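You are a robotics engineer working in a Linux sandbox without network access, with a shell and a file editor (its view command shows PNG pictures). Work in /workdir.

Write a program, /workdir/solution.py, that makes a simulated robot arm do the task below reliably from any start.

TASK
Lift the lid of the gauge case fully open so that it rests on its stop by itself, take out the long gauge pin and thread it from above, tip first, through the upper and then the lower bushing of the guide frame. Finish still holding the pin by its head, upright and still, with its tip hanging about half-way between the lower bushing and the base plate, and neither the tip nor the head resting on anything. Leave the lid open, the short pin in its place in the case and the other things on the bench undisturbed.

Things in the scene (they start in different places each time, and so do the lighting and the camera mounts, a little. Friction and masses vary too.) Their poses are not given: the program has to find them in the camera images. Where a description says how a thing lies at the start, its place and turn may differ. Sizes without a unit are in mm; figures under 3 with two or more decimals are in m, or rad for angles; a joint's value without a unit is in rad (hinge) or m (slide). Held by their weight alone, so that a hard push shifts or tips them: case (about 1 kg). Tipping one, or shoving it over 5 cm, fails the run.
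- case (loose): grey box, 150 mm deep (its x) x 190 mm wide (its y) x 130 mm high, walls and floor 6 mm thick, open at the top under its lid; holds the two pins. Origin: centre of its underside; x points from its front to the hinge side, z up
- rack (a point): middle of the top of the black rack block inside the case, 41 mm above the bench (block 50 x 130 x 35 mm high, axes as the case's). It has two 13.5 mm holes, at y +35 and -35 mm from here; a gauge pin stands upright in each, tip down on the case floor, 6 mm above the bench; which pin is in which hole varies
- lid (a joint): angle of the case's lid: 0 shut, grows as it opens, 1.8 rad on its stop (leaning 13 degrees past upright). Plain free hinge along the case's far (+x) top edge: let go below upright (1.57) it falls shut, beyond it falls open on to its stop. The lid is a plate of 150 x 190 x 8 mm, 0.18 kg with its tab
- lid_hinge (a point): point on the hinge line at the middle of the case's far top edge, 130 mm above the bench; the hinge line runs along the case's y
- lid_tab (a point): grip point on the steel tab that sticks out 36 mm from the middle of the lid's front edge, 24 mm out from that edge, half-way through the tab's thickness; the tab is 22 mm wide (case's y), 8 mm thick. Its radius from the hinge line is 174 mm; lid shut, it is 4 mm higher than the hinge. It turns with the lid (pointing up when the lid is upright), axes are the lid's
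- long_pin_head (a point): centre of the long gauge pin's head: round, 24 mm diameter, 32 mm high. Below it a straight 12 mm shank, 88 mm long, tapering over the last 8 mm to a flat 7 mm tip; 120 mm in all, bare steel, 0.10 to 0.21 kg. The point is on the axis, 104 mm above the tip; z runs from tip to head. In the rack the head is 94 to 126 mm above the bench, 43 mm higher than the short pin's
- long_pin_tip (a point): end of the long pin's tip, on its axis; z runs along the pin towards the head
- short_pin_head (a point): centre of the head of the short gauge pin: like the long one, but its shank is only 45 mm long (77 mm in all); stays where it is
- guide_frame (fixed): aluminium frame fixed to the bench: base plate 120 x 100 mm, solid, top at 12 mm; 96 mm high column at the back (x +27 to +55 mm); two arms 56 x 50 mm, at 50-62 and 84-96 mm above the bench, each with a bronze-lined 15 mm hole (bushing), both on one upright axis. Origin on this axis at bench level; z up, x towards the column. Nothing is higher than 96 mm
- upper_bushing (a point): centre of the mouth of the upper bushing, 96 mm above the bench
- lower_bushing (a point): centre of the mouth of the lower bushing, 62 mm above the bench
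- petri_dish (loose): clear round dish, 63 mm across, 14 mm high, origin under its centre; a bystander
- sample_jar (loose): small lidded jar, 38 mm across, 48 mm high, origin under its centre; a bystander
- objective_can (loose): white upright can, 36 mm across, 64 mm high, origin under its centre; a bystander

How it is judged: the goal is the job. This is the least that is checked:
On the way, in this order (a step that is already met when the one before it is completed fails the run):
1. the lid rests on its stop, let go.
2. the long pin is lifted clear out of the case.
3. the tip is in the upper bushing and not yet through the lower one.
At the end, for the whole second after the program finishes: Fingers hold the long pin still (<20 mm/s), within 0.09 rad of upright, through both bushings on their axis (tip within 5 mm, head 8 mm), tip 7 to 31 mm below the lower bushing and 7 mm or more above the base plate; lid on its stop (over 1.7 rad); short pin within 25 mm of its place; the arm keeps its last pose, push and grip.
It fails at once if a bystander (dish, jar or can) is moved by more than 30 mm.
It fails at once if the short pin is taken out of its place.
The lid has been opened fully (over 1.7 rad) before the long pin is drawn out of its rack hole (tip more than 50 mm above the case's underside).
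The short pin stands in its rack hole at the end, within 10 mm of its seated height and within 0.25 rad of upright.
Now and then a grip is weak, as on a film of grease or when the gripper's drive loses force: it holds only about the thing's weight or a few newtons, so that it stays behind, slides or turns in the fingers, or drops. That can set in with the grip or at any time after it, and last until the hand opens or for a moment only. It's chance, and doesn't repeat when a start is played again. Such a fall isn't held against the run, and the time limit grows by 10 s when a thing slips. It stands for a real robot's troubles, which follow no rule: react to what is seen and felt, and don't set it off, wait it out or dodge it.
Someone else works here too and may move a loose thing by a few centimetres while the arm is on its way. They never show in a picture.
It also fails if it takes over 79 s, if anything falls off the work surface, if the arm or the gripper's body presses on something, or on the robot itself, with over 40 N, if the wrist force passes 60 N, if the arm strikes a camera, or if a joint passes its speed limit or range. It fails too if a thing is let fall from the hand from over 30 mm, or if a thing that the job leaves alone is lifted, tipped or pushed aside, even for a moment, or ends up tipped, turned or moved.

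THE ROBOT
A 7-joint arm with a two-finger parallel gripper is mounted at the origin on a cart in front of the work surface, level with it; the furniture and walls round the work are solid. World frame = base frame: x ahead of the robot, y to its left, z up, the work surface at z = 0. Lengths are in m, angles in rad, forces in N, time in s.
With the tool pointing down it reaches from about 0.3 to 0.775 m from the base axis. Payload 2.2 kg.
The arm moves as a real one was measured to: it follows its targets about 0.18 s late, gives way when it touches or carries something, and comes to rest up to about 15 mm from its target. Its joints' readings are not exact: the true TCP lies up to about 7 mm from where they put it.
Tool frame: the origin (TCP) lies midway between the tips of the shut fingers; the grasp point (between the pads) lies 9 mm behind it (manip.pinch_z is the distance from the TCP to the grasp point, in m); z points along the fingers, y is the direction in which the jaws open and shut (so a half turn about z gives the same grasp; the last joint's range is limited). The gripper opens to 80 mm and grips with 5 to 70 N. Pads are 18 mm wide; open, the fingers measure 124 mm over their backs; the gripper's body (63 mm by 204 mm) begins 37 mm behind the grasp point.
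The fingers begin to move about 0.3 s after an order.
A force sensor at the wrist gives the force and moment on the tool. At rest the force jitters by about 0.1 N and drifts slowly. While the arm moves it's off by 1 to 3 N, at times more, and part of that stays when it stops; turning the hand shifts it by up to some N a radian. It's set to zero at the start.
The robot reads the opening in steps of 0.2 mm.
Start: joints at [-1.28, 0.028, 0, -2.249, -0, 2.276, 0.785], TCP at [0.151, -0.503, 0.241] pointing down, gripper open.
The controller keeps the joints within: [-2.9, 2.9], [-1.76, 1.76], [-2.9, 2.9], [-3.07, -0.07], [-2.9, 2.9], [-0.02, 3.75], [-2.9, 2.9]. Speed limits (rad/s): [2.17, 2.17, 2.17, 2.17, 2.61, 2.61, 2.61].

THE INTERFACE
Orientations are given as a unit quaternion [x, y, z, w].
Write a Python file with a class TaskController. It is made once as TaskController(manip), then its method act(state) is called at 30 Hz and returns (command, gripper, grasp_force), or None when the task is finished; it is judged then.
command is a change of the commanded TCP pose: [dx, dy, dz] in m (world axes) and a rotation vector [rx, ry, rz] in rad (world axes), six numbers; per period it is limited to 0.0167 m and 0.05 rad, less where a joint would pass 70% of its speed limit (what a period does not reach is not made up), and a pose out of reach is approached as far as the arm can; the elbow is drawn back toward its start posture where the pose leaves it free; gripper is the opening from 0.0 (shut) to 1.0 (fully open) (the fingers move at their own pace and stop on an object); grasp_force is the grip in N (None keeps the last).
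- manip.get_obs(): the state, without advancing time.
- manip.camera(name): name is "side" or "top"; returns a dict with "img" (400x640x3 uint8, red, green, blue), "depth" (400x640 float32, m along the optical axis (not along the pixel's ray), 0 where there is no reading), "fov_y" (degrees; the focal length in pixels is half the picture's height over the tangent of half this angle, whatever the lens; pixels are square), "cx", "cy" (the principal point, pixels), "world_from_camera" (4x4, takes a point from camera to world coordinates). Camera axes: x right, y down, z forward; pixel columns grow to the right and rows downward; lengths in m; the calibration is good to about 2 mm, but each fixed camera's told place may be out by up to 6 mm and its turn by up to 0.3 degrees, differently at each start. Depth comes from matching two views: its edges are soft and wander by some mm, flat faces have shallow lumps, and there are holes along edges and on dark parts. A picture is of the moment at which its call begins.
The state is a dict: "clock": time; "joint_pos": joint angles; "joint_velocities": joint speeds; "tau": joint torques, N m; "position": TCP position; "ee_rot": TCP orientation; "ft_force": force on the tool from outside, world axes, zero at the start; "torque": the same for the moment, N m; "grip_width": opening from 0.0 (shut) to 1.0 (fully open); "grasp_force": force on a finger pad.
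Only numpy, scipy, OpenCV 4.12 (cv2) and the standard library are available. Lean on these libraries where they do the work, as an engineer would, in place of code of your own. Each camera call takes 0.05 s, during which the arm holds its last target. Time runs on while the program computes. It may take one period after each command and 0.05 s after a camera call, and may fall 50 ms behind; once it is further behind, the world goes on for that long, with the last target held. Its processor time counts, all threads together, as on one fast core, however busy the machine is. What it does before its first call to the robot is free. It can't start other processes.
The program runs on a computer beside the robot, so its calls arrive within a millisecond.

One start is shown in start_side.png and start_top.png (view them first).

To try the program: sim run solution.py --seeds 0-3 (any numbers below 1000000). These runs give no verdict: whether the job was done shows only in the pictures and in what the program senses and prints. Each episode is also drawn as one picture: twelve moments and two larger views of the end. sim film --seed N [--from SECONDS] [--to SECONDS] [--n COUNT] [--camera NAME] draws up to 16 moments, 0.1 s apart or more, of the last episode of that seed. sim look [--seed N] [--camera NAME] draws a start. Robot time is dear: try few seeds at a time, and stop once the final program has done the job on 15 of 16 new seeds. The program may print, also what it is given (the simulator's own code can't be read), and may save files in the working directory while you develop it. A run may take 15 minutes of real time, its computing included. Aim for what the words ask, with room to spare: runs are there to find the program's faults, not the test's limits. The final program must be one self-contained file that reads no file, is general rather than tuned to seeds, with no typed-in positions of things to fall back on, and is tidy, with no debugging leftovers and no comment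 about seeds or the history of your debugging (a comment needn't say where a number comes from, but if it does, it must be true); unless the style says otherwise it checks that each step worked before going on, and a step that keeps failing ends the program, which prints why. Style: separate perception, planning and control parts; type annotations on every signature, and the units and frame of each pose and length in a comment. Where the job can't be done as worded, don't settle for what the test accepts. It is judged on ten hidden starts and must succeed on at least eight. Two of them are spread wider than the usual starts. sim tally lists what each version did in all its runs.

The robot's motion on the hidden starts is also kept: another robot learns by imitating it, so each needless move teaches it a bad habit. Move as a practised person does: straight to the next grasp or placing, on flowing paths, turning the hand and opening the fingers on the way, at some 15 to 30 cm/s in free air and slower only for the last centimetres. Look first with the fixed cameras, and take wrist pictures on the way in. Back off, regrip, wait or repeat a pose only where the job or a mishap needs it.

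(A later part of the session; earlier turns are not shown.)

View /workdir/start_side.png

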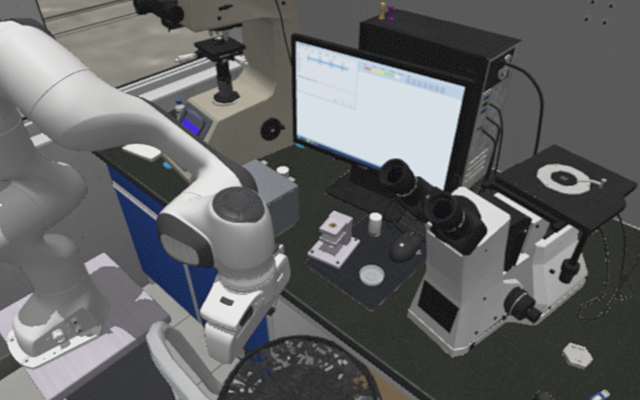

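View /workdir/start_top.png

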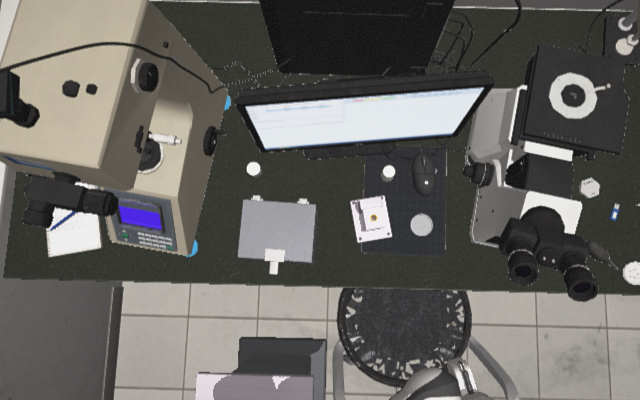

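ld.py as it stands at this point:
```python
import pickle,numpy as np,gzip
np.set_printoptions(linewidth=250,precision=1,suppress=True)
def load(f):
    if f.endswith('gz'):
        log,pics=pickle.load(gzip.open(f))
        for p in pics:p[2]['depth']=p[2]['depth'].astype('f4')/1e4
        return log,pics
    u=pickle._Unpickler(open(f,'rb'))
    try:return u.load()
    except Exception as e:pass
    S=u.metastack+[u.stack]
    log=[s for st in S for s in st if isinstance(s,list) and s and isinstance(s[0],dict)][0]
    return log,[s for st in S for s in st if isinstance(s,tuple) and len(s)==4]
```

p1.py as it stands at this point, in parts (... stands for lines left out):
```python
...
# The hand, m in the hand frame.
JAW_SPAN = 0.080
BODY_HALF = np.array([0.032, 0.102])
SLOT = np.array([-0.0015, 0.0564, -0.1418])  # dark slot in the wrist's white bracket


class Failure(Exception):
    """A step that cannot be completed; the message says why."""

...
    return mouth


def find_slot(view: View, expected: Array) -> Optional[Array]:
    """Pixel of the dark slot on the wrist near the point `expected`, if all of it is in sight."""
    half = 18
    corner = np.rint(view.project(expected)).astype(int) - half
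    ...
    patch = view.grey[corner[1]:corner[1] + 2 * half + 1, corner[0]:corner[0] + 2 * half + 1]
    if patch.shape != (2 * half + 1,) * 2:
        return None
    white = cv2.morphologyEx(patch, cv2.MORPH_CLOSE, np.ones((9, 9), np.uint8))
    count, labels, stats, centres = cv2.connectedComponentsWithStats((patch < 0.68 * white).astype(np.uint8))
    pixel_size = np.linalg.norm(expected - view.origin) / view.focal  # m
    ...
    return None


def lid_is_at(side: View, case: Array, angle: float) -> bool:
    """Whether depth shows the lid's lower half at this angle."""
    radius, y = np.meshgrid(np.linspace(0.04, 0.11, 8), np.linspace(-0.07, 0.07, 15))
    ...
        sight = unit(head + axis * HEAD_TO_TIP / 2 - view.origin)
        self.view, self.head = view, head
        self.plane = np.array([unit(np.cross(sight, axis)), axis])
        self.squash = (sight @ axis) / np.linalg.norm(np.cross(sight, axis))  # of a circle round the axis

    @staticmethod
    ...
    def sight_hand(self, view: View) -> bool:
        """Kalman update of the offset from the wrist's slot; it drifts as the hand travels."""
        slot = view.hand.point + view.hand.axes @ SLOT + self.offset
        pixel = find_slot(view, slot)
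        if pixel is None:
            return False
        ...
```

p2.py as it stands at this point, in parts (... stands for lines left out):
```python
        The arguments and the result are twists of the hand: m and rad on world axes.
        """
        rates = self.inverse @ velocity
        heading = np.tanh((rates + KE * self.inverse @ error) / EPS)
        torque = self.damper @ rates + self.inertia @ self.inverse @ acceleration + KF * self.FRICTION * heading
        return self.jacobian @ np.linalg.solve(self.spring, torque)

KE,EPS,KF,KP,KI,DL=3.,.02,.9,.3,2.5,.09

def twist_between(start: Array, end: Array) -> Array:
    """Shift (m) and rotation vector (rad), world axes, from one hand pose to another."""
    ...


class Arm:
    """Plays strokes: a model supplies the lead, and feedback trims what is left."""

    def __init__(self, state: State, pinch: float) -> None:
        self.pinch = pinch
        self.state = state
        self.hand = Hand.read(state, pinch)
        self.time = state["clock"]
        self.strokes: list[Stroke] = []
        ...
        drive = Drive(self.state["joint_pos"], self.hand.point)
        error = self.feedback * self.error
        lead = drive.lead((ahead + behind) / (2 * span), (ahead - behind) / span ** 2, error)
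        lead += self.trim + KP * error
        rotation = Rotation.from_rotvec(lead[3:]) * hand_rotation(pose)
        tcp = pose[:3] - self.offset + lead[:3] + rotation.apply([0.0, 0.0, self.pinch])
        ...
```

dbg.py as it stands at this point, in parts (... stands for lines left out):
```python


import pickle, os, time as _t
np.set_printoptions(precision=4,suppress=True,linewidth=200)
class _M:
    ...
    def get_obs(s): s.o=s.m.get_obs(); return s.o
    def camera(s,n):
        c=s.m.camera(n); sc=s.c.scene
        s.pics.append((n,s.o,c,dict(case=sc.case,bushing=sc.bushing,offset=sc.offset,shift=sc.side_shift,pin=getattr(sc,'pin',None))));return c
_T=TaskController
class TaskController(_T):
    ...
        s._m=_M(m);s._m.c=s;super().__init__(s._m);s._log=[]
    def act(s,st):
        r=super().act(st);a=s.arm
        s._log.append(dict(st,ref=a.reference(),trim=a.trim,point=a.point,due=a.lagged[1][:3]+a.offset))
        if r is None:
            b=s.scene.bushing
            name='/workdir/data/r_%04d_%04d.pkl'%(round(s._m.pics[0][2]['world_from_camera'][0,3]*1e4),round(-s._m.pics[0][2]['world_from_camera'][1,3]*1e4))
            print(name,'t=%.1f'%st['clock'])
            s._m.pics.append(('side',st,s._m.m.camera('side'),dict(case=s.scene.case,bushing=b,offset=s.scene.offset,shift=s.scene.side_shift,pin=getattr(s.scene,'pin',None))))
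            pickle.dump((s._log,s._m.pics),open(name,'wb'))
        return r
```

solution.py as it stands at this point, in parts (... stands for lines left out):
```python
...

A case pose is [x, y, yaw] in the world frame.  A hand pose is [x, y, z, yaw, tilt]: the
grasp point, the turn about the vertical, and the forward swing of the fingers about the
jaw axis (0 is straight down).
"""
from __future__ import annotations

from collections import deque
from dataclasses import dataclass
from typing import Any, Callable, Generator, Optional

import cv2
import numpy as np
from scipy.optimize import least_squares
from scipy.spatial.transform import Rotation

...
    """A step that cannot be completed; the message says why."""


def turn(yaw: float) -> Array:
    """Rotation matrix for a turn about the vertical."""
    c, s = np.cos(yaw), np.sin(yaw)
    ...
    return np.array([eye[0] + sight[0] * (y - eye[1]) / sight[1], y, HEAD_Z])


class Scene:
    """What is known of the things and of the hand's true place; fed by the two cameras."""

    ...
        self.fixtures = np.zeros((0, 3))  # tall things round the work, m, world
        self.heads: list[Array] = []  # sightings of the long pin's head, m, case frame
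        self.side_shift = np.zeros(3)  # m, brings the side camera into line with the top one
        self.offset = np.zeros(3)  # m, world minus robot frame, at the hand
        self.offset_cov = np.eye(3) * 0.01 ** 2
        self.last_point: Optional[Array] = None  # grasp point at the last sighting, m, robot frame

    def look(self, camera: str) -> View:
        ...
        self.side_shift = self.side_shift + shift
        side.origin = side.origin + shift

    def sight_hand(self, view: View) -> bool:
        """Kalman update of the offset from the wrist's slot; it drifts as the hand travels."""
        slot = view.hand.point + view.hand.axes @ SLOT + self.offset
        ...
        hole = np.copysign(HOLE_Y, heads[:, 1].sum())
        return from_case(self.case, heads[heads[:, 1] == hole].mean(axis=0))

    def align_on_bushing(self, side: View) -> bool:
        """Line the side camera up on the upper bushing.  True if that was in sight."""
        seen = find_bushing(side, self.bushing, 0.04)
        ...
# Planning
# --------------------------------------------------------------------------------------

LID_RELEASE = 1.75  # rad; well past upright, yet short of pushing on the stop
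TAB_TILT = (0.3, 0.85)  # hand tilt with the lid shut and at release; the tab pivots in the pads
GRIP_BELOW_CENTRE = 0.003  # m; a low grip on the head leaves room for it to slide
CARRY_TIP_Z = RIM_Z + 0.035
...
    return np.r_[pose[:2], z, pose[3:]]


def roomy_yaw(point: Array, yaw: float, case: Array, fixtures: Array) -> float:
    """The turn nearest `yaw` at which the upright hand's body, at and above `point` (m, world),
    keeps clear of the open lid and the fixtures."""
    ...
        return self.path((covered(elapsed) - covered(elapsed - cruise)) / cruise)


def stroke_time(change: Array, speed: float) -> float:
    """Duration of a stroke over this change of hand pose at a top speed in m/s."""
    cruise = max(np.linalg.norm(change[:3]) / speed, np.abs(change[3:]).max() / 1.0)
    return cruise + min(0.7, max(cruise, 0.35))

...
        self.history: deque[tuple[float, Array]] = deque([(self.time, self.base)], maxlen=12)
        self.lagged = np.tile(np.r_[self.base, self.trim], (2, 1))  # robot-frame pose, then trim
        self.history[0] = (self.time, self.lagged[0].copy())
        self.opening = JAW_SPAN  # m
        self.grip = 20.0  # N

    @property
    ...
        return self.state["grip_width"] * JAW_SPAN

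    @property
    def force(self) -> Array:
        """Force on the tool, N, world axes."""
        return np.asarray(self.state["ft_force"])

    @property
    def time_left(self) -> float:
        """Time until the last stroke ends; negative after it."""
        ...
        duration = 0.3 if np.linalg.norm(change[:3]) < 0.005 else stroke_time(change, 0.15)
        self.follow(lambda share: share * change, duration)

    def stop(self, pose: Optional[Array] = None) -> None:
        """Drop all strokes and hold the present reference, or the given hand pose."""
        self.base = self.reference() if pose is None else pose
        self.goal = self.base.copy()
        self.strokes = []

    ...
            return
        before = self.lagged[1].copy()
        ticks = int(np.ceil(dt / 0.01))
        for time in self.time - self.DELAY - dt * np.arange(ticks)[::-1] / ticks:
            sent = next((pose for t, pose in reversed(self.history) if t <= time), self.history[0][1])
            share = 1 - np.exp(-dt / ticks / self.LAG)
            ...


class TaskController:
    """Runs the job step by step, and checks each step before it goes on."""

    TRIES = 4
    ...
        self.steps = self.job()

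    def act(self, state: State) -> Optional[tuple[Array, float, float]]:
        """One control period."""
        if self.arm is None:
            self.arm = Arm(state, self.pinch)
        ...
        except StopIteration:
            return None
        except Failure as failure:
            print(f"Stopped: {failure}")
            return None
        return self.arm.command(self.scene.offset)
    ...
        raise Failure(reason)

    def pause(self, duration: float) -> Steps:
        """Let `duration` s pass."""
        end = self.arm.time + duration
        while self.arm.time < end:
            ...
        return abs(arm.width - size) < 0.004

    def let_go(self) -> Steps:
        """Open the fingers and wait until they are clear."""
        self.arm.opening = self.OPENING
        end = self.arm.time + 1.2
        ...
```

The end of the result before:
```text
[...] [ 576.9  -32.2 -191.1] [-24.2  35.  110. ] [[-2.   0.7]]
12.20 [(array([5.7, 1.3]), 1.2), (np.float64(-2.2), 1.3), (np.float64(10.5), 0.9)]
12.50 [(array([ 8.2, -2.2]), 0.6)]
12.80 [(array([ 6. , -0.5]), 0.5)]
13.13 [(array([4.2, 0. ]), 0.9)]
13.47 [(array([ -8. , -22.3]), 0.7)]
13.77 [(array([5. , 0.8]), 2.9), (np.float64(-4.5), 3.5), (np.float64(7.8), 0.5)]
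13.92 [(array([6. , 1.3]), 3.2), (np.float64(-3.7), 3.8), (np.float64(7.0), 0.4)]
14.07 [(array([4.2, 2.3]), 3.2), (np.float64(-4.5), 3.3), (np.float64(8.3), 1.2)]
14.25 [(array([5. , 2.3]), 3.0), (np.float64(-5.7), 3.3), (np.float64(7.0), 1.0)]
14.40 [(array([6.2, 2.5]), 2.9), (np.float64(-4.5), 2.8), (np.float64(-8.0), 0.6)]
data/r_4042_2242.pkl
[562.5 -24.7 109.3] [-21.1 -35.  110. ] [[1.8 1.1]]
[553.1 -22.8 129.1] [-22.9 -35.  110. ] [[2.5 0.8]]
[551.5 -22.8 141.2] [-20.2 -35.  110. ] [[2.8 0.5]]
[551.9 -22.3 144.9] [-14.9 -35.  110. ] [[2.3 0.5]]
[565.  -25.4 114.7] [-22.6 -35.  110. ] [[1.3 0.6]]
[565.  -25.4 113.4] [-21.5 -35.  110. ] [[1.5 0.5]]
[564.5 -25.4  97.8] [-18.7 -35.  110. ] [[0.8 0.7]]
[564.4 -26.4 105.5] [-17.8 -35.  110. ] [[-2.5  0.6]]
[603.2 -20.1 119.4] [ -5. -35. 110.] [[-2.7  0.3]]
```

```bash
cd /workdir; cat > v9.py <<'E'
from ld import *
from s0 import *
import glob,sys
rows=[]
for f in sys.argv[1:]:
    log,pics=load(f);ims=[]
    for n,st,c,i in pics[1:]:
        v=View(c,Hand.read(st,.0088),i['shift']*(n=='side'));e=v.hand.point+v.hand.axes@SLOT+i['offset'];p=find_slot(v,e);u,w=np.rint(v.project(e)).astype(int)
        im=cv2.resize(c['img'][w-18:w+19,u-18:u+19,::-1],None,fx=3,fy=3,interpolation=cv2.INTER_NEAREST)
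        if p is not None:cv2.circle(im,tuple(((p-[u-18,w-18])*3+1).astype(int)),2,(0,0,255))
        cv2.putText(im,'%.1f'%st['clock'],(0,10),0,.4,(0,255,0));ims.append(im)
    ims+=[ims[0]*0]*(-len(ims)%16)
    rows+=[np.hstack(ims[k:k+16]) for k in range(0,len(ims),16)]
cv2.imwrite('a.png',np.vstack(rows))
E
python3 v9.py data/r_4029_2055.pkl data/r_4027_2162.pkl
```

View /workdir/a.png

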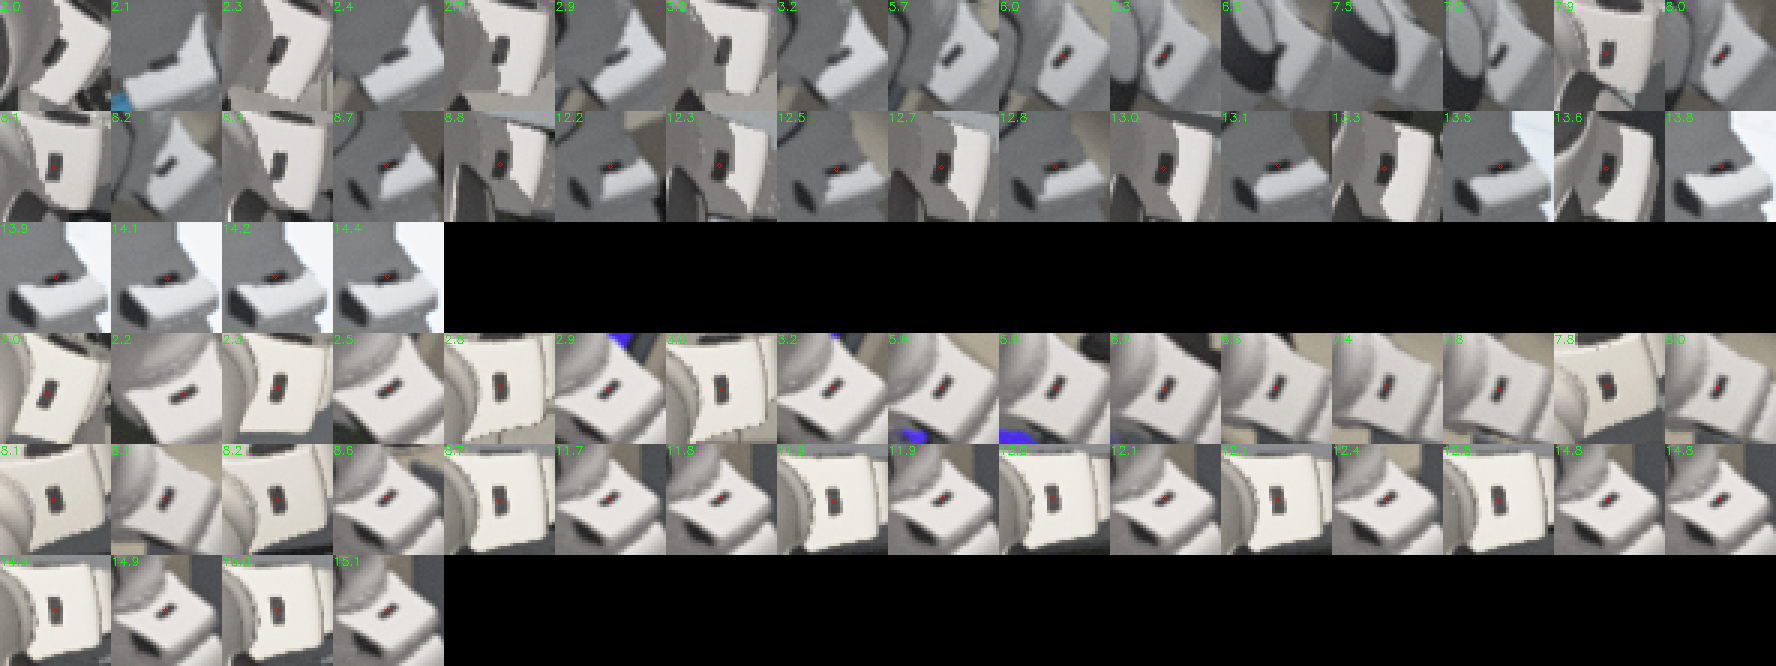

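```bash
cd /workdir; python3 - <<'E'
s=open('p1.py').read()
i=s.index('    white = cv2.morphologyEx(patch');j=s.index('def lid_is_at')
s=s[:i]+'''    around = cv2.morphologyEx(patch, cv2.MORPH_CLOSE, np.ones((9, 9), np.uint8))
    dark = (patch < 0.8 * around) & (patch < 1.5 * cv2.erode(patch, np.ones((5, 5), np.uint8)))
    count, labels, stats, centres = cv2.connectedComponentsWithStats(dark.astype(np.uint8))
    pixel_size = np.linalg.norm(expected - view.origin) / view.focal  # m
    facing = unit(view.origin - expected) @ view.hand.axes @ SLOT_NORMAL
    area = SLOT_AREA * facing / pixel_size ** 2  # pixels
    for label in sorted(range(1, count), key=lambda k: np.linalg.norm(centres[k] - half)):
        if stats[label, cv2.CC_STAT_AREA] < 6 or np.linalg.norm(centres[label] - half) * pixel_size > reach:
            continue
        blob = cv2.dilate((labels == label).astype(np.uint8), np.ones((3, 3), np.uint8))
        # The wrist's shadow often crosses the bracket: weigh against the dimmest surroundings.
        dim = np.percentile(patch[cv2.dilate(blob, ring_kernel(0, 1)) > blob], 10)
        core = np.median(patch[labels == label])
        if dim < 1.25 * core:
            continue
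        moments = cv2.moments(blob * ((dim - patch) / (dim - core)).clip(0, 1))
        DBG.append((moments["m00"]/area,facing,dim/core))
        if 0.65 * area < moments["m00"] < 1.4 * area:
            return corner + np.array([moments["m10"], moments["m01"]]) / moments["m00"]
    return None


'''+s[j:]
s=s.replace('def find_slot(view: View, expected: Array)','def find_slot(view: View, expected: Array, reach: float)').replace('on the wrist near the point `expected`, if all of it is in sight','on the wrist, if it is in full sight within `reach` (m) of `expected`')
s=s.replace("white bracket\n","white bracket\nSLOT_NORMAL = np.array([0.0, 0.26, -0.966])\nSLOT_AREA = 2.1e-4  # m^2\n")
s=s.replace("find_slot(view, slot)","find_slot(view, slot, 0.008 + 2 * np.sqrt(self.offset_cov.diagonal().max()))")
open('p1.py','w').write(s)
E
cat p1.py p2.py > s0.py; sed -i 's/p=find_slot(v,e);/DBG.clear();p=find_slot(v,e,.025);print(n,np.array(DBG)*100,end=" ");/' v9.py; python3 v9.py data/r_4029_2055.pkl data/r_4027_2162.pkl data/r_4042_2242.pkl
```

View /workdir/a.png

```text
top [[ 59.2  91.5 211.1]] side [[ 82.3  75.1 155.9]] top [[ 77.   92.2 165.3]] side [[ 80.7  75.2 147. ]] top [[ 11.3  93.5 128. ]] side [[ 68.5  76.9 141.8]] top [[ 83.9  94.2 168.5]] side [[ 67.9  77.7 138.9]] side [[ 80.3  78.2 220.2]] side [[ 86.2  77.8 264. ]] side [[ 72.9  78.7 220.7]] side [] side [] side [[ 55.6  81.4 170.8]] top [[ 92.9  83.1 285.9]] side [[ 67.1  80.4 240.4]] top [[ 94.3  89.1 266.9]] side [[ 63.2  78.7 198.3]] top [[ 70.1  93.9 170.4]] side [[ 64.6  69.7 228. ]] top [[ 91.   99.5 239.5]] side [[ 82.1  66.1 217.3]] top [[ 92.5  99.3 252.6]] side [[ 78.7  63.2 220.1]] top [[ 95.9  99.3 257.5]] side [[ 79.3  62.3 230.9]] top [[ 94.9  98.6 260.7]] side [[ 80.3  63.2 229.2]] top [[ 82.8  96.9 256.7]] side [[ 60.6  64.  241.3]] top [[ 85.9  94.1 254.8]] side [[ 62.6  64.4 261.6]] side [[ 65.2  64.5 246. ]] side [[ 62.2  64.4 221. ]] side [[ 66.   64.3 222.9]] side [[ 69.3  64.3 221.9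]] top [[ 96.6  91.1 284.7]] side [[ 87.7  78.4 260.9]] top [[ 98.6  91.8 291.3]] side [[ 79.9  79.1 252. ]] top [[100.1  93.6 276.6]] side [[ 83.8  80.9 245.6]] top [[ 93.   94.5 270.1]] side [[ 74.7  82.  238.5]] side [[ 79.3  84.5 241.6]] side [[ 72.4  85.7 235.8]] side [[ 89.2  87.8 265.2]] side [[ 79.9  89.1 230.7]] side [[ 81.2  89.2 235.5]] side [[ 64.3  88.1 232. ]] top [[ 94.5  81.  290.5]] side [[ 73.9  87.3 259.9]] top [[ 87.5  83.8 264. ]] side [[ 68.2  86.6 249.4]] top [[ 99.7  87.1 293.4]] side [[ 73.9  77.2 231.1]] top [[ 98.8  99.1 270.8]] side [[ 86.1  75.1 240.8]] side [[ 85.7  75.1 237.7]] top [[ 95.   99.5 263.9]] side [[ 66.2  75.2 241.5]] top [[ 93.1  99.5 261.9]] side [[ 67.5  75.2 235.9]] top [[ 96.3  99.5 254.9]] side [[ 78.9  73.2 247.9]] top [[ 97.   99.6 265. ]] side [[ 81.6  74.1 240.7]] side [[ 82.1  74.1 242.3]] top [[ 99.9  99.7 251.6]] side [[ 79.3  74.1 244.4]] top [[ 99.1  99.7 255.7]] side [[ 77.3  74.1 245.8]] top [[ 98.2  91.7 285.5]] side [[ 89.   79.5 233.7]] top [[ 96.   92.7 276. ]] side [[ 84.9  79.8 209.6]] top [[ 91.8  94.8 263.3]] side [[ 95.   81.2 217.3]] top [[ 95.4  95.4 277.3]] side [[ 88.7  82.1 211.4]] side [[ 94.4  86.3 210.7]] side [[ 83.3  88.1 217.4]] side [[ 82.8  90.2 236.6]] side [[ 70.9  91.7 251.5]] side [[ 72.9  92.5 230.7]] side [[ 80.7  91.3 233.5]] top [[ 88.   86.7 277.3]] side [[ 81.9  88.8 218.2]] top [[ 95.2  90.2 286.7]] side [[103.8  86.4 198.9]] top [[ 94.5  92.8 287.2]] side [[ 81.5  72.2 242.5]] top [[ 96.8  97.8 282.1]] side [[ 67.3  65.7 236.4]] side [[ 67.8  65.7 236.6]] top [[ 92.3  97.2 270. ]] side [[ 66.9  65.7 226.2]] top [[ 93.2  97.2 268.6]] side [[ 69.8  65.7 218.7]] top [[ 94.2  97.3 266.3]] side [] top [[ 88.5  96.5 278.8]] side [[ 70.6  61.  227.2]] side [[ 69.7  61.  226.8]] top [[ 94.   95.8 288.6]] side [] top [[ 93.4  95.8 274.7]] side [[ 72.8  60.9 229.1]]
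```

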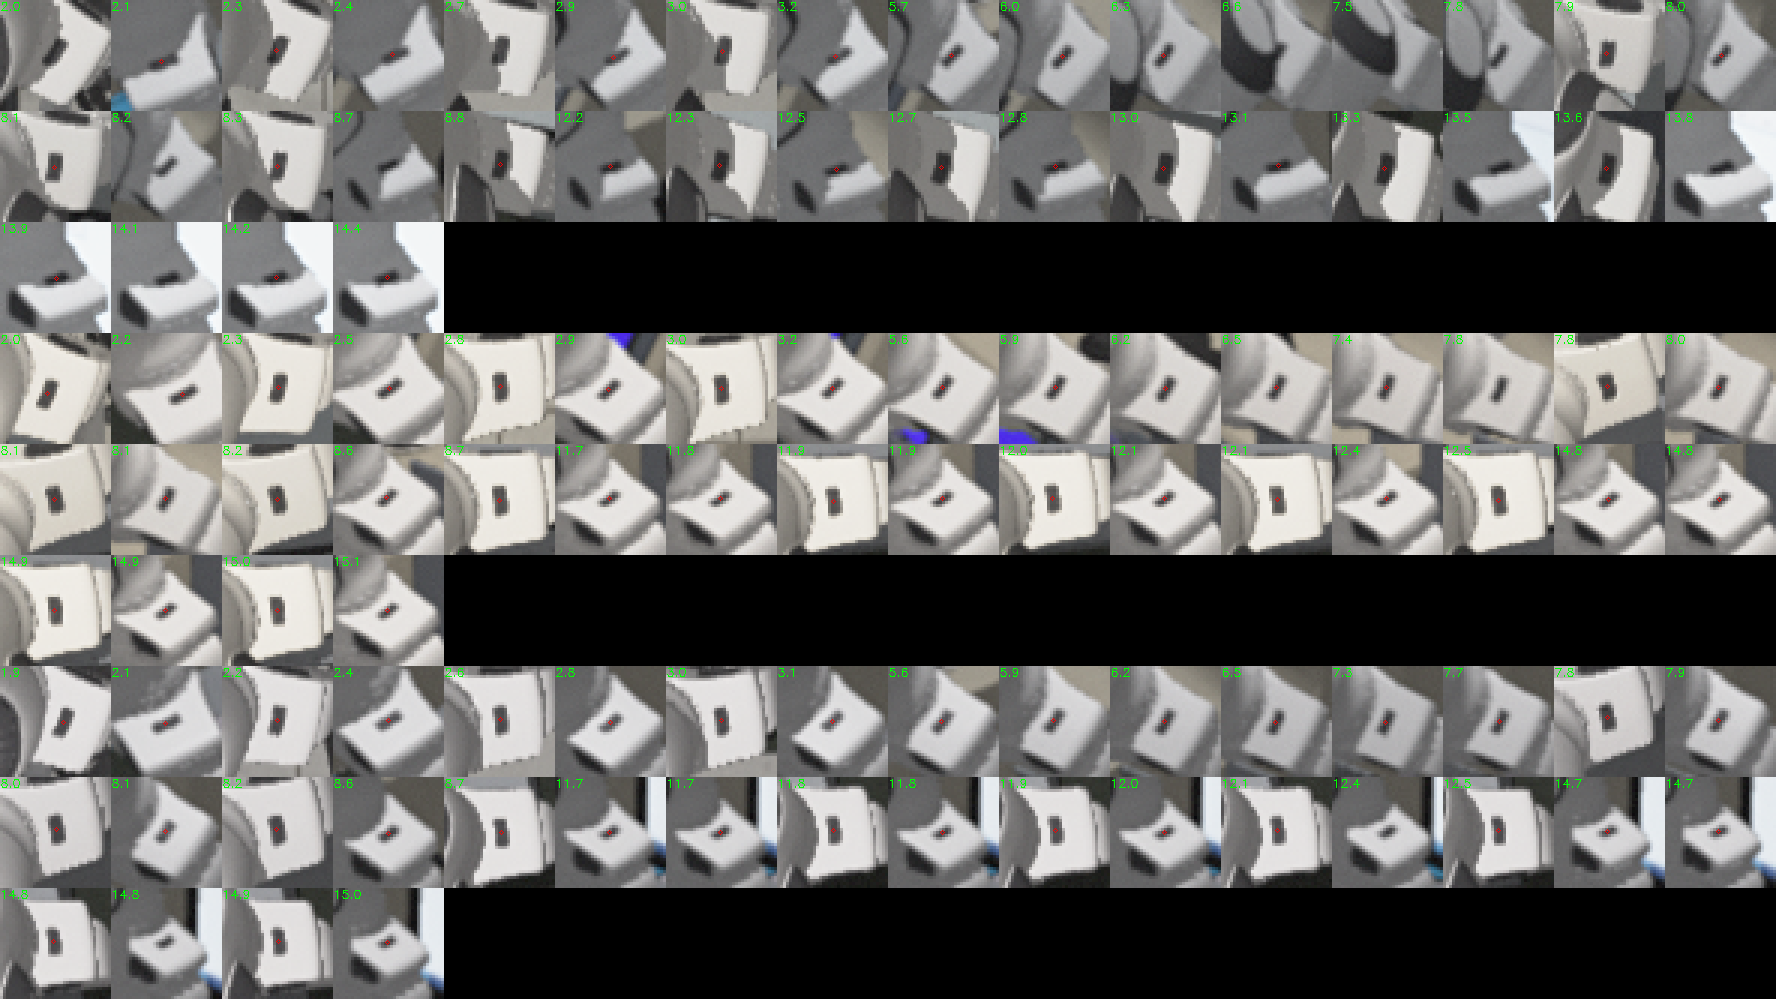

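```bash
cd /workdir; python3 - <<'E'
s=open('p1.py').read()
s=s.replace("0.65 * area < moments[\"m00\"] < 1.4 * area","0.5 * area < moments[\"m00\"] < 1.3 * area").replace("patch < 1.5 * cv2","patch < 1.8 * cv2").replace('        DBG.append((moments["m00"]/area,facing,dim/core))\n','')
s=s.replace("        self.squash =","        self.away = np.cross(axis, self.plane[0])  # normal of the plane, from the camera\n        self.squash =").replace("(sight @ axis) / np.linalg.norm(np.cross(sight, axis))","(sight @ axis) / (sight @ self.away)")
s=s.replace('''class Scene:''','''class Estimate:
    """A vector with its covariance, improved by Kalman updates."""

    def __init__(self, value: Array, spread: Array) -> None:
        self.value = np.asarray(value, float)
        self.cov = np.diag(np.square(spread))

    def loosen(self, spread: Array) -> None:
        """Allow for a change of about `spread` in each component."""
        self.cov = self.cov + np.diag(np.square(spread))

    def update(self, slopes: Array, surprise: Array, noise: Array) -> None:
        """Take in readings that differ by `surprise` from what was expected."""
        gain = self.cov @ slopes.T @ np.linalg.inv(slopes @ self.cov @ slopes.T + np.diag(np.square(noise)))
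        self.value = self.value + gain @ surprise
        self.cov = self.cov - gain @ slopes @ self.cov


def pin_axis(pin: Array) -> Array:
    """Direction from head to tip in the hand frame, for a pin pose [x, y, z, swing]."""
    return np.array([np.sin(pin[3]), 0.0, np.cos(pin[3])])


class Scene:''')
s=s.replace('''        self.offset = np.zeros(3)  # m, world minus robot frame, at the hand
        self.offset_cov = np.eye(3) * 0.01 ** 2
''','''        self.offset = Estimate(np.zeros(3), np.full(3, 0.008))  # m, world minus robot frame, at the hand
        self.pin = Estimate(np.zeros(4), np.zeros(4))  # pin pose, once it is held
''')
i=s.index('    def sight_hand')
s=s[:i]+'''    def sight_hand(self, view: View) -> None:
        """Update the offset from the wrist's slot; the offset drifts as the hand travels."""
        slot = view.hand.point + view.hand.axes @ SLOT + self.offset.value
        pixel = find_slot(view, slot, 0.009 + 2 * np.sqrt(self.offset.cov.diagonal().max()))
        if pixel is None:
            return
        if self.last_point is not None:
            self.offset.loosen(np.full(3, 0.004 * np.sqrt(np.linalg.norm(view.hand.point - self.last_point))))
        self.last_point = view.hand.point
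        ray = unit(view.ray(pixel))
        sideways = unit(np.cross(ray, view.axes[:, 1]))
        across = np.array([sideways, np.cross(ray, sideways)])
        self.offset.update(across, across @ (view.origin - slot), np.full(2, 0.0007))

    def watch_hand(self) -> None:
        """Top picture of the hand alone."""
        self.sight_hand(self.look("top"))
'''
s=s.replace('''jaw axis (0 is straight down).
''','''jaw axis (0 is straight down).  A pin pose is [x, y, z, swing] in the hand frame: the centre
of the head, and the swing of the shank about the jaw axis.
''')
open('p1.py','w').write(s)

s=open('p2.py').read()
i=s.index('    def align_on_bushing');j=s.index('# ------')
s=s[:i]+'''    def align_on_bushing(self) -> bool:
        """Side picture: line the camera up on the upper bushing.  True if that was in sight."""
        side = self.look("side")
        seen = find_bushing(side, self.bushing, 0.04)
        if seen is not None:
            self.align_side(side, (self.bushing - seen)[:2])
            self.sight_hand(side)
        return seen is not None

    def note_grasp(self, hand: Hand, head: Array) -> None:
        """The jaws have shut on the upright pin whose head was at `head` (m, world) and centred it."""
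        x, _, z = hand.axes.T @ (head - hand.point - self.offset.value)
        swing = np.arcsin(-hand.axes[2, 0])
        self.pin = Estimate(np.array([x, 0.0, z, swing]), np.array([0.0025, 0.0013, 0.0015, 0.02]))

    def held_pin(self, side: View) -> Silhouette:
        """The held pin where it is expected in a picture."""
        hand, pin = side.hand, self.pin.value
        return Silhouette(side, hand.point + self.offset.value + hand.axes @ pin[:3], hand.axes @ pin_axis(pin))

    def watch_held_pin(self) -> bool:
        """Side picture: update the pin pose, which changes if the grip slips.  True if it was seen."""
        side = self.look("side")
        self.sight_hand(side)
        pin, axes = self.held_pin(side), side.hand.axes
        ends = find_shank(pin)
        if ends is None:
            return False
        turned = max(abs(ends[1]) - 0.004, 0.0)
        self.pin.loosen(np.array([0.0003 + turned / 3, 0.0002, 0.0003, 0.003 + turned / HEAD_TO_TIP]))
        of_head, of_tip = np.column_stack([axes, np.zeros(3)]), np.column_stack([axes, HEAD_TO_TIP * axes[:, 0]])
        self.pin.update(np.array([pin.plane[0] @ of_head, pin.plane[0] @ of_tip]), ends, np.array([0.002, 0.0007]))
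        pin = self.held_pin(side)
        along = find_tip(pin)
        if along is None:
            return False
        self.pin.loosen(np.array([0.0, 0.0, 2 * max(abs(along) - 0.0035, 0.0), 0.0]))
        self.pin.update((pin.plane[1] - pin.squash * pin.away)[None] @ of_tip, np.array([along]), np.array([0.0012]))
        return True


'''+s[j:]
s=s.replace("TAB_TILT = (0.3, 0.85)","TAB_TILT = (0.1, 0.55)")
s=s.replace('''def roomy_yaw''','''def pin_pose(pin: Array, tip: Array, yaw: float) -> Array:
    """Hand pose (world) that holds a pin of this pin pose upright with its tip at `tip` (m, world)."""
    pose = np.r_[tip + HEAD_TO_TIP * UP, yaw, -pin[3]]
    pose[:3] -= hand_rotation(pose).apply(pin[:3])
    return pose


def curve(poses: list[Array]) -> tuple[Callable[[float], Array], float]:
    """The Bezier curve of these hand poses as a function of the share of its length, and that length (m)."""
    samples = BPoly(np.array(poses)[:, None], [0, 1])(np.linspace(0, 1, 40))
    lengths = np.r_[0.0, np.cumsum(np.linalg.norm(np.diff(samples[:, :3], axis=0), axis=1) + 1e-6)]
    return CubicSpline(lengths / lengths[-1], samples), lengths[-1]


def roomy_yaw''')
s=s.replace('''def stroke_time(change: Array, speed: float) -> float:
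    """Duration of a stroke over this change of hand pose at a top speed in m/s."""
    cruise = max(np.linalg.norm(change[:3]) / speed, np.abs(change[3:]).max() / 1.0)''','''def stroke_time(length: float, change: Array, speed: float) -> float:
    """Duration of a stroke `length` m long, with this change of hand pose, at a top speed in m/s."""
    cruise = max(length / speed, np.abs(change[3:]).max() / TURN_RATE)''')
s=s.replace("LID_RELEASE = 1.75","TRAVEL_SPEED = 0.27  # m/s\nTURN_RATE = 0.8  # rad/s\nLID_RELEASE = 1.75")
i=s.index('    def move(');j=s.index('    def stop(')
s=s[:i]+'''    def move(self, *poses: Array, speed: float = TRAVEL_SPEED) -> None:
        """Start a stroke from the present goal to the last hand pose (world), curving towards the others."""
        path, length = curve([self.goal, *poses])
        self.follow(path, stroke_time(length, poses[-1] - self.goal, speed))

    def amend(self, pose: Array) -> None:
        """Blend a corrected goal (hand pose, world) into the motion under way."""
        change = pose - self.goal
        length = np.linalg.norm(change[:3])
        self.follow(lambda share: share * change, 0.3 if length < 0.004 else stroke_time(length, change, 0.12))

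'''+s[j:]
s=s.replace("KE,EPS,KF,KP,KI,DL=3.,.02,.9,.3,2.5,.09\n","")
s=s.replace("np.tanh((rates + KE * self.inverse @ error) / EPS)","np.tanh((rates + 3.0 * self.inverse @ error) / 0.02)  # where each joint should go").replace("KF * self","0.9 * self")
s=s.replace("KP * error","self.GAIN * error").replace("KI * min","self.TRIM_RATE * min").replace("DL","self.DELAY")
s=s.replace('''trims what is left."""
''','''trims what is left."""

    DELAY = 0.105  # s by which the hand then follows the strokes
    GAIN = 0.3
    TRIM_RATE = 2.0  # 1/s
''')
s=s.replace('''    @property
    def force(self) -> Array:
        """Force on the tool, N, world axes."""
        return np.asarray(self.state["ft_force"])
''','''    @property
    def pose(self) -> Array:
        """The hand pose (world) with the grasp point where it really is."""
        return np.r_[self.point, self.reference(-self.DELAY)[3:]]

    @property
    def push(self) -> Array:
        """Force on the tool, N, world axes, less the sensor's wandering zero and the load."""
        return self.force - self.force_zero
''')
s=s.replace('''        self.opening = JAW_SPAN  # m
''','''        self.force = np.zeros(3)  # N, world axes, smoothed
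        self.force_zero = np.zeros(3)  # N, world axes, its slow mean
        self.opening = JAW_SPAN  # m
''')
s=s.replace('''        due = self.reference(-self''','''        self.force = self.force + 0.5 * (np.asarray(state["ft_force"]) - self.force)
        self.force_zero = self.force_zero + min(dt / 1.5, 1.0) * self.push.clip(-3.0, 3.0)
        due = self.reference(-self''')
s=s.replace('''    def stop(self, pose: Optional[Array] = None) -> None:
        """Drop all strokes and hold the present reference, or the given hand pose."""
        self.base = self.reference() if pose is None else pose
''','''    def stop(self) -> None:
        """Drop all strokes and stay where the hand is."""
        self.base = self.pose
''')
open('p2.py','w').write(s)
E
sed -i 's/^from scipy.optimize/from scipy.interpolate import BPoly, CubicSpline\nfrom scipy.optimize/' p1.py
cat > p3.py <<'E'


class TaskController:
    """Runs the job step by step, and checks each step before it goes on."""

    TRIES = 5
    OPENING = 0.048  # m; passes the tab and the head, and fits between pin and case wall
    TAB_GRIP = 12.0  # N; light, so that the tab can pivot
    PIN_GRIP = 55.0  # N
    BUMP = 14.0  # N of unexpected push
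    PLANNED_STEP = 0.007  # m; a target that jumps farther than this has been moved

    def __init__(self, manip: Any) -> None:
        self.pinch = manip.pinch_z
        self.scene = Scene(manip)
        self.arm: Optional[Arm] = None
        self.holding = 0.0  # m, width of the thing that should be in the fingers; 0 if none
        self.steps = self.job()

    def act(self, state: State) -> Optional[tuple[Array, float, float]]:
        """One control period."""
        if self.arm is None:
            self.arm = Arm(state, self.pinch)
        self.arm.sense(state)
        try:
            next(self.steps)
        except StopIteration:
            return None
        except Failure as failure:
            print(f"Stopped: {failure}")
            return None
        return self.arm.command(self.scene.offset.value)

    # The job ---------------------------------------------------------------------------

    def job(self) -> Steps:
        """The whole task."""
        yield from self.retry("finding the case and the guide frame", self.survey)
        yield from self.retry("opening the lid", self.open_lid)
        yield from self.retry("threading the long pin", self.fetch_and_thread)

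    def retry(self, what: str, step: Callable[[], Steps]) -> Steps:
        """Run a step, and again after a mishap; end the program if it keeps failing."""
        for _ in range(self.TRIES):
            try:
                return (yield from step())
            except Mishap as mishap:
                reason = mishap
                print(f"{self.arm.time:.1f} s, {what}: {reason}")
                self.arm.stop()
                self.arm.feedback[:] = 1
                yield
        raise Failure(f"{what} failed {self.TRIES} times; last: {reason}")

    def survey(self) -> Steps:
        """Find the things before moving."""
        self.scene.survey()
        if self.scene.case is None or self.scene.bushing is None:
            raise Mishap("not seen in the top picture")
        yield

    def open_lid(self) -> Steps:
        """Take the tab, swing the lid past upright and let it settle on its stop."""
        arm, scene = self.arm, self.scene
        if arm.opening < JAW_SPAN:
            yield from self.let_go()
            if lid_is_at(scene.watch_open_case(), scene.case, LID_STOP):
                return
            yield from self.rise_to(LID_TOP_Z + 0.05)
        arm.opening = self.OPENING
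        arm.move(backed_off(tab_pose(scene.case, 0.0), 0.05))
        yield from self.reach(lambda: tab_pose(scene.case, 0.0), 0.05,
                              [scene.watch_shut_case, scene.align_on_case])
        yield from self.close_on(TAB_WIDTH, self.TAB_GRIP)
        print('tab',arm.time,arm.error,scene.offset.value,scene.side_shift,scene.case)
        arm.feedback[:] = 0.5
        arm.follow(partial(lambda case, share: tab_pose(case, share * LID_RELEASE), scene.case), 2.5)
        for time_left in (1.0, 0.65, 0.3):
            yield from self.until(time_left)
            scene.watch_open_case()
        yield from self.until(0.2)
        arm.feedback[:] = 0
        yield from self.let_go()
        if not lid_is_at(scene.watch_open_case(), scene.case, LID_STOP):
            raise Mishap("the lid is not on its stop")

    def fetch_and_thread(self) -> Steps:
        """Take the long pin unless it is in the hand already, then thread it."""
        if not self.holding:
            yield from self.take_pin()
        yield from self.carry_pin()
        yield from self.thread_pin()

    def take_pin(self) -> Steps:
        """Grip the long pin by its head."""
        arm, scene = self.arm, self.scene
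        if arm.opening == 0.0 or arm.point[2] < RIM_Z + 0.03:
            yield from self.let_go()
            yield from self.rise_to(RIM_Z + 0.04)
            scene.heads.clear()
        for _ in range(6):
            if scene.heads:
                break
            scene.watch_open_case()
            yield
        else:
            raise Failure("the long pin is not standing in the rack")
        yaw = roomy_yaw(scene.long_head(), scene.case[2], scene.case, scene.fixtures)
        print('yaw',yaw-scene.case[2])

        def grasp() -> Array:
            return np.r_[scene.long_head() - GRIP_BELOW_CENTRE * UP, yaw, 0.0]

        standoff = backed_off(grasp(), 0.055)
        arm.move(at_height(standoff, max(arm.goal[2], standoff[2])), standoff, speed=0.22)
        yield from self.reach(grasp, 0.055, [scene.watch_open_case, scene.watch_hand])
        yield from self.close_on(2 * HEAD_RADIUS, self.PIN_GRIP)
        scene.note_grasp(arm.hand, scene.long_head())
        print('pin',arm.time,arm.error,scene.offset.value,scene.case,np.array(scene.heads)[:,0],scene.heads[0][1],scene.pin.value)

    def carry_pin(self) -> Steps:
        """Lift the pin clear and bring its tip just above the upper bushing."""
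        arm, scene = self.arm, self.scene
        carry_z = CARRY_TIP_Z + HEAD_TO_TIP
        arm.feedback[:] = 1
        arm.move(at_height(arm.goal, carry_z), speed=0.22)
        self.yaw = roomy_yaw(scene.bushing + 0.04 * UP, np.arctan2(*scene.bushing[1::-1]) * 0.7, scene.case, scene.fixtures)
        yield from self.until(0.55)
        scene.align_on_bushing()
        yield from self.until(0.45)
        arm.move(at_height(self.threading_pose(0.0), carry_z))
        for time_left in (0.95, 0.75):
            yield from self.until(time_left)
            scene.watch_hand()
        for time_left in (0.55, 0.35):
            yield from self.until(time_left)
            DBG.clear();scene.watch_held_pin();print(DBG,scene.pin.value,scene.offset.value)
        arm.amend(at_height(self.threading_pose(0.0), carry_z))
        arm.move(self.threading_pose(HOVER_TIP_Z), speed=0.12)
        for look in (scene.watch_held_pin, scene.watch_hand, scene.watch_held_pin):
            yield from self.pause(0.2)
            DBG.clear();look();print(DBG,scene.pin.value,scene.offset.value)
            arm.amend(self.threading_pose(HOVER_TIP_Z))

    def threading_pose(self, tip_z: float) -> Array:
        """Hand pose (world) with the pin on the bushings' axis and its tip at this height."""
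        return pin_pose(self.scene.pin.value, np.r_[self.scene.bushing[:2], tip_z], self.yaw)

    def thread_pin(self) -> Steps:
        """Lower the pin through both bushings, giving way sideways once it is in."""
        arm, scene = self.arm, self.scene
        yield from self.arrive(0.0025, 0.25)
        print('hover',arm.time,arm.error,self.yaw,scene.side_shift,scene.bushing)
        arm.move(self.threading_pose(FINAL_TIP_Z), speed=0.065)
        entered_z = self.threading_pose(BUSHING_Z)[2]
        pk=0
        while arm.time_left > -0.3:
            if arm.point[2] < entered_z:
                arm.feedback[[0, 1, 3, 4]] = 0
            if arm.push[2] > 5.0:
                raise Mishap(f"the tip is blocked {arm.point[2]-entered_z}")
            pk=np.maximum(pk,abs(arm.push))
            yield from self.tick()
        DBG.clear();find_shoulder(scene.held_pin(scene.look("side")))
        print('end',arm.time,arm.error,arm.push,pk,DBG)

    # Building blocks -------------------------------------------------------------------

    def tick(self) -> Steps:
        """Let one period pass, watching for a lost grip and for bumps."""
        yield
        if self.arm.width < self.holding - 0.008:
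            self.holding = 0.0
            raise Mishap("it slipped out of the fingers")
        if np.linalg.norm(self.arm.push) > self.BUMP:
            self.arm.force_zero = self.arm.force.copy()
            raise Mishap("the hand bumped into something")

    def pause(self, duration: float) -> Steps:
        """Let `duration` s pass."""
        end = self.arm.time + duration
        while self.arm.time < end:
            yield from self.tick()

    def until(self, time_left: float) -> Steps:
        """Wait, for one period at least, until the strokes have only `time_left` s to run."""
        yield from self.tick()
        while self.arm.time_left > time_left:
            yield from self.tick()

    def arrive(self, tolerance: float, time_left: float) -> Steps:
        """Wait until the strokes have `time_left` s to run and the hand is within `tolerance` m of its path."""
        yield from self.until(time_left)
        while np.linalg.norm(self.arm.error[:3]) > tolerance:
            if self.arm.time_left < -1.5:
                raise Mishap("the hand does not get to its place")
            yield from self.tick()

    def rise_to(self, z: float) -> Steps:
        """Draw the hand straight up to height z, if it is lower."""
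        if self.arm.goal[2] < z:
            self.arm.move(at_height(self.arm.goal, z), speed=0.15)
            yield from self.until(0.25)

    def reach(self, grasp: Callable[[], Array], standoff: float, looks: list[Callable[[], Any]]) -> Steps:
        """Go on from the stroke to the standoff (m behind the grasp) to the grasp, following it by sight."""
        arm, next_look = self.arm, cycle(looks)
        yield from self.until(0.95)
        while arm.time_left > 0.4:
            next(next_look)()
            arm.amend(backed_off(grasp(), standoff))
            yield from self.pause(0.19)
        arm.move(grasp(), speed=0.11)
        for _ in range(3):
            yield from self.pause(0.2)
            next(next_look)()
            if np.linalg.norm(grasp()[:3] - arm.goal[:3]) > self.PLANNED_STEP:
                raise Mishap("the case has been moved")
            arm.amend(grasp())
        yield from self.arrive(0.003, 0.2)

    def close_on(self, size: float, grip: float) -> Steps:
        """Shut the fingers with `grip` N on something `size` m wide."""
        arm = self.arm
        arm.opening, arm.grip = 0.0, grip
        end, before = arm.time + 1.5, JAW_SPAN
        while arm.time < end and not before - 0.0005 < arm.width < size + 0.004:
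            if arm.width < size + 0.012:
                arm.feedback[:] = 0
            before = arm.width
            yield
        if abs(arm.width - size) > 0.004:
            raise Mishap("the fingers missed")
        self.holding = size

    def let_go(self) -> Steps:
        """Open the fingers and wait until they are clear."""
        self.arm.opening, self.holding = self.OPENING, 0.0
        end = self.arm.time + 1.2
        while self.arm.width < 0.034 and self.arm.time < end:
            yield
        self.arm.feedback[:] = 1
E
python3 - <<'E'
s=open('p1.py').read()
s=s.replace("from collections import deque\n","").replace("from typing","from functools import partial\nfrom itertools import cycle\nfrom typing")
s=s.replace('''def turn(yaw''','''class Mishap(Exception):
    """Something went wrong that another try may put right."""


def turn(yaw''')
open('p1.py','w').write(s)
s=open('dbg.py').read()
s=s.replace("offset=sc.offset,","offset=sc.offset.value,").replace("offset=s.scene.offset,","offset=s.scene.offset.value,").replace("getattr(sc,'pin',None)","sc.pin.value").replace("getattr(s.scene,'pin',None)","s.scene.pin.value").replace("due=a.lagged[1][:3]+a.offset","err=a.error,push=a.push")
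s=s.replace("pickle.dump((s._log,s._m.pics),open(name,'wb'))","""P=[]
            for n,o,c,i in s._m.pics[:54]+s._m.pics[54:][-1:]:
                c=dict(c);c['depth']=(c['depth'].clip(0,6)*1e4).astype('u2');k=np.zeros((400,640),bool);k[40:330,130:500]=1
                if P: c['depth']=c['depth']*k;c['img']=c['img']*k[...,None]
                P.append((n,o,c,i))
            with gzip.open(name,'wb',1) as f: pickle.dump((s._log,P),f)""").replace("import pickle,","import gzip, pickle,").replace("%04d.pkl","%04d.gz")
open('dbg.py','w').write(s)
E
cat > mk.sh <<'E'
cat p1.py p2.py p3.py > solution.py; cat solution.py dbg.py > d.py
E
sh mk.sh; sim run d.py --seeds 0-3 --film
```

```text
seed 0: ran (16.82 s, 0.17 s of it while the program computed)
  peaks (forces smoothed over 0.04 s; joint_speed as a share of its limit): {'wrist_N': 4.06, 'joint_speed': 0.34}
  printed:
    tab 4.1167 [ 0.0011  0.0004  0.0009  0.0039 -0.0015  0.0017] [ 0.0042 -0.0011 -0.002 ] [0.0115 0.0023 0.    ] [ 0.5755 -0.0356 -0.1933]
    yaw 0.0
    pin 9.7833 [ 0.0003  0.0003  0.0006 -0.0008  0.0002 -0.0001] [ 0.0043 -0.0006 -0.0033] [ 0.5774 -0.0343 -0.203 ] [-0.0184 -0.0201 -0.0206 -0.0207 -0.02   -0.0208 -0.0203] 0.035 [ 0.0002  0.     -0.0036 -0.    ]
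    [(array([1., 0.]), np.float64(1.6505900150345219)), (np.float64(-2.2499999999999916), np.float64(3.2572119188308717))] [ 0.0001 -0.0007 -0.0047  0.0047] [ 0.0058 -0.0008 -0.005 ]
    [(array([0.25, 1.5 ]), np.float64(2.9869429488335886)), (np.float64(-0.9999999999999905), np.float64(3.241002853631972))] [-0.0001 -0.001  -0.0051 -0.0003] [ 0.0059 -0.001  -0.005 ]
    [(array([0.75, 0.5 ]), np.float64(3.042004756389126)), (np.float64(-0.9999999999999905), np.float64(3.7476275179386147))] [-0.0002 -0.0012 -0.0053 -0.    ] [ 0.006  -0.0011 -0.005 ]
    [] [-0.0002 -0.0012 -0.0053 -0.    ] [ 0.0057 -0.0006 -0.0052]
    [(array([ 0.5 , -0.25]), np.float64(2.9835013727987967)), (np.float64(-0.2499999999999898), np.float64(1.4300241649150847))] [-0.0003 -0.0012 -0.0054  0.0018] [ 0.0059 -0.0006 -0.0051]
    hover 13.0833 [ 0.0005 -0.0013 -0.      0.0001 -0.0052 -0.0006] -0.31918957510340545 [0.0111 0.0006 0.    ] [ 0.5953 -0.292   0.096 ]
    end 15.25 [-0.0003  0.0008 -0.0009 -0.0087  0.0038  0.0031] [-0.0508 -0.4545  0.2874] [0.6401 0.8128 0.7335] [(np.float64(25.50000000000003), np.float64(1.125902846455574))]
    /workdir/data/r_4029_2055.gz t=15.2
seed 1: ran (17.04 s, 0.29 s of it while the program computed)
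  peaks (forces smoothed over 0.04 s; joint_speed as a share of its limit): {'wrist_N': 4.14, 'joint_speed': 0.35}
  printed:
    tab 4.2333 [-0.0004  0.0005  0.0005 -0.0032 -0.0002  0.0018] [-0.0038  0.0046 -0.0028] [-0.0041  0.0126  0.    ] [0.5165 0.0348 0.0811]
    yaw 0.0
    pin 9.9 [ 0.0004  0.0004  0.0003 -0.0005  0.0016  0.0003] [-0.004   0.0051 -0.0033] [0.5172 0.0364 0.0752] [-0.0197 -0.0241 -0.0186 -0.0203 -0.0188 -0.0169 -0.0015] 0.035 [ 0.0005  0.     -0.0033 -0.0017]
    [(array([1.25, 1.5 ]), np.float64(1.5133790642984457)), (np.float64(-4.249999999999994), np.float64(1.2379940006732943))] [-0.0002 -0.001  -0.006  -0.0047] [-0.004   0.0064 -0.0035]
    [(array([3.25, 1.25]), np.float64(2.5213626752937994)), (np.float64(2.5000000000000124), np.float64(3.247538595199585))] [-0.0015 -0.0008 -0.0052 -0.0015] [-0.0042  0.0066 -0.0034]
    [(array([2. , 0.5]), np.float64(2.9531778491312455)), (np.float64(1.0408340855860843e-14), np.float64(2.705646680474283))] [-0.0021 -0.0008 -0.0052  0.0011] [-0.0044  0.0068 -0.0035]
    [] [-0.0021 -0.0008 -0.0052  0.0011] [-0.0037  0.0065 -0.0035]
    [(array([1.75, 0.5 ]), np.float64(2.65163974704281)), (np.float64(1.2500000000000115), np.float64(4.489237990617752))] [-0.0026 -0.0007 -0.005   0.0025] [-0.0041  0.0069 -0.0035]
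    hover 13.2667 [ 0.     -0.0013  0.0002 -0.002  -0.0053 -0.0024] -0.3358057743005611 [-0.0046  0.0128  0.    ] [ 0.4877 -0.2537  0.096 ]
    end 15.4333 [-0.0004  0.0011 -0.0007 -0.0013 -0.0005  0.002 ] [-0.1216 -0.7895  0.0641] [0.5819 0.8553 0.913 ] [(np.float64(25.50000000000003), np.float64(2.4611809005339937))]
    /workdir/data/r_4027_2162.gz t=15.4
seed 2: ran (16.5 s, 0.25 s of it while the program computed)
  peaks (forces smoothed over 0.04 s; joint_speed as a share of its limit): {'wrist_N': 3.28, 'joint_speed': 0.32}
  printed:
    tab 4.3667 [ 0.0012  0.0009  0.0017  0.003  -0.0024  0.0015] [ 0.0037 -0.0002 -0.0002] [ 0.0003 -0.0071  0.    ] [ 0.5535  0.0353 -0.1647]
    yaw 0.0
    pin 10.0333 [ 0.0002  0.0002  0.0003 -0.0015  0.0006 -0.0029] [ 0.004   0.0003 -0.0004] [ 0.5565  0.0372 -0.1667] [-0.0292 -0.0211 -0.0221 -0.0205 -0.0205 -0.0206 -0.0296] -0.035 [ 0.0001  0.     -0.0033 -0.0004]
    [(array([-3.75, -0.5 ]), np.float64(0.8169001879230624))] [ 0.0001  0.     -0.0033 -0.0004] [ 0.0042  0.0016 -0.002 ]
    [(array([ 9.5, -5. ]), np.float64(0.5928889916789148))] [ 0.0001  0.     -0.0033 -0.0004] [ 0.0043  0.0014 -0.0021]
    [(array([-3. , -1.5]), np.float64(2.0245860468956733)), (np.float64(-5.499999999999995), np.float64(3.1838496580123903))] [ 0.002  -0.     -0.0081 -0.0001] [ 0.0046  0.0009 -0.0023]
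    [] [ 0.002  -0.     -0.0081 -0.0001] [ 0.0051  0.001  -0.0024]
    [(array([0.5, 0. ]), np.float64(2.3318597991620345)), (np.float64(1.0000000000000113), np.float64(1.750449561357498))] [ 0.0019  0.     -0.0076  0.001 ] [ 0.0051  0.001  -0.0025]
    hover 12.7333 [ 0.0006 -0.0006  0.0001  0.0001 -0.0047 -0.0005] -0.0988989440926891 [-0.0008 -0.0082  0.    ] [ 0.5526 -0.1614  0.096 ]
    end 14.9 [ 0.0002  0.0016 -0.0008  0.0015 -0.0031  0.0026] [-0.3146 -0.2813  0.1029] [0.6047 0.676  0.7255] [(np.float64(3.50000000000001), np.float64(0.3143866260846453))]
    /workdir/data/r_3890_2237.gz t=14.9
seed 3: ran (16.32 s, 0.23 s of it while the program computed)
  peaks (forces smoothed over 0.04 s; joint_speed as a share of its limit): {'wrist_N': 3.53, 'joint_speed': 0.34}
  printed:
    tab 4.05 [ 0.0008  0.0008  0.0011  0.0028 -0.002   0.0021] [ 0.001  -0.0054 -0.0034] [ 0.0014 -0.0012  0.    ] [ 0.5735 -0.0261  0.1072]
    yaw 0.0
    pin 9.6833 [ 0.0002  0.0001  0.0006 -0.0017  0.0003  0.0002] [ 0.0009 -0.0044 -0.0041] [ 0.5766 -0.0246  0.111 ] [-0.0202 -0.0227 -0.0213 -0.0199 -0.0196 -0.0203 -0.0167] -0.035 [ 0.0002  0.     -0.0036 -0.0005]
    [(array([2. , 1.5]), np.float64(0.6871402138663876))] [ 0.0002  0.     -0.0036 -0.0005] [ 0.0011 -0.0027 -0.0051]
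    [(array([2.  , 1.25]), np.float64(2.13521072460759)), (np.float64(-2.499999999999992), np.float64(2.939601085782051))] [-0.0006 -0.0009 -0.0048  0.0005] [ 0.001  -0.0026 -0.0051]
    [(array([1.75, 0.75]), np.float64(2.3374497602062845)), (np.float64(-0.49999999999999), np.float64(2.4235991406440736))] [-0.0012 -0.0011 -0.005   0.0023] [ 0.0011 -0.0028 -0.005 ]
    [] [-0.0012 -0.0011 -0.005   0.0023] [ 0.0016 -0.0032 -0.0049]
    [(array([-1.75,  2.5 ]), np.float64(1.9724271730069192)), (np.float64(0.25000000000001066), np.float64(1.486684198856354))] [-0.0012 -0.0012 -0.0052 -0.0105] [ 0.0013 -0.0029 -0.0051]
    hover 12.5167 [ 0.0003 -0.0008  0.0005  0.0016 -0.0059 -0.0028] -0.2566805570533534 [-0.0008 -0.0014  0.    ] [ 0.6149 -0.2361  0.096 ]
    end 14.6833 [-0.001  -0.0005 -0.0009 -0.0051  0.0012  0.0003] [-0.1498  0.0968 -0.2445] [0.5678 0.5028 1.0874] [(np.float64(25.75000000000003), np.float64(0.8518166691064839))]
    /workdir/data/r_4042_2242.gz t=14.7
seed 0 drawn, picture: /workdir/pics/film_19_0.png
seed 1 drawn, picture: /workdir/pics/film_19_1.png
seed 2 drawn, picture: /workdir/pics/film_19_2.png
seed 3 drawn, picture: /workdir/pics/film_19_3.png
4 run
```

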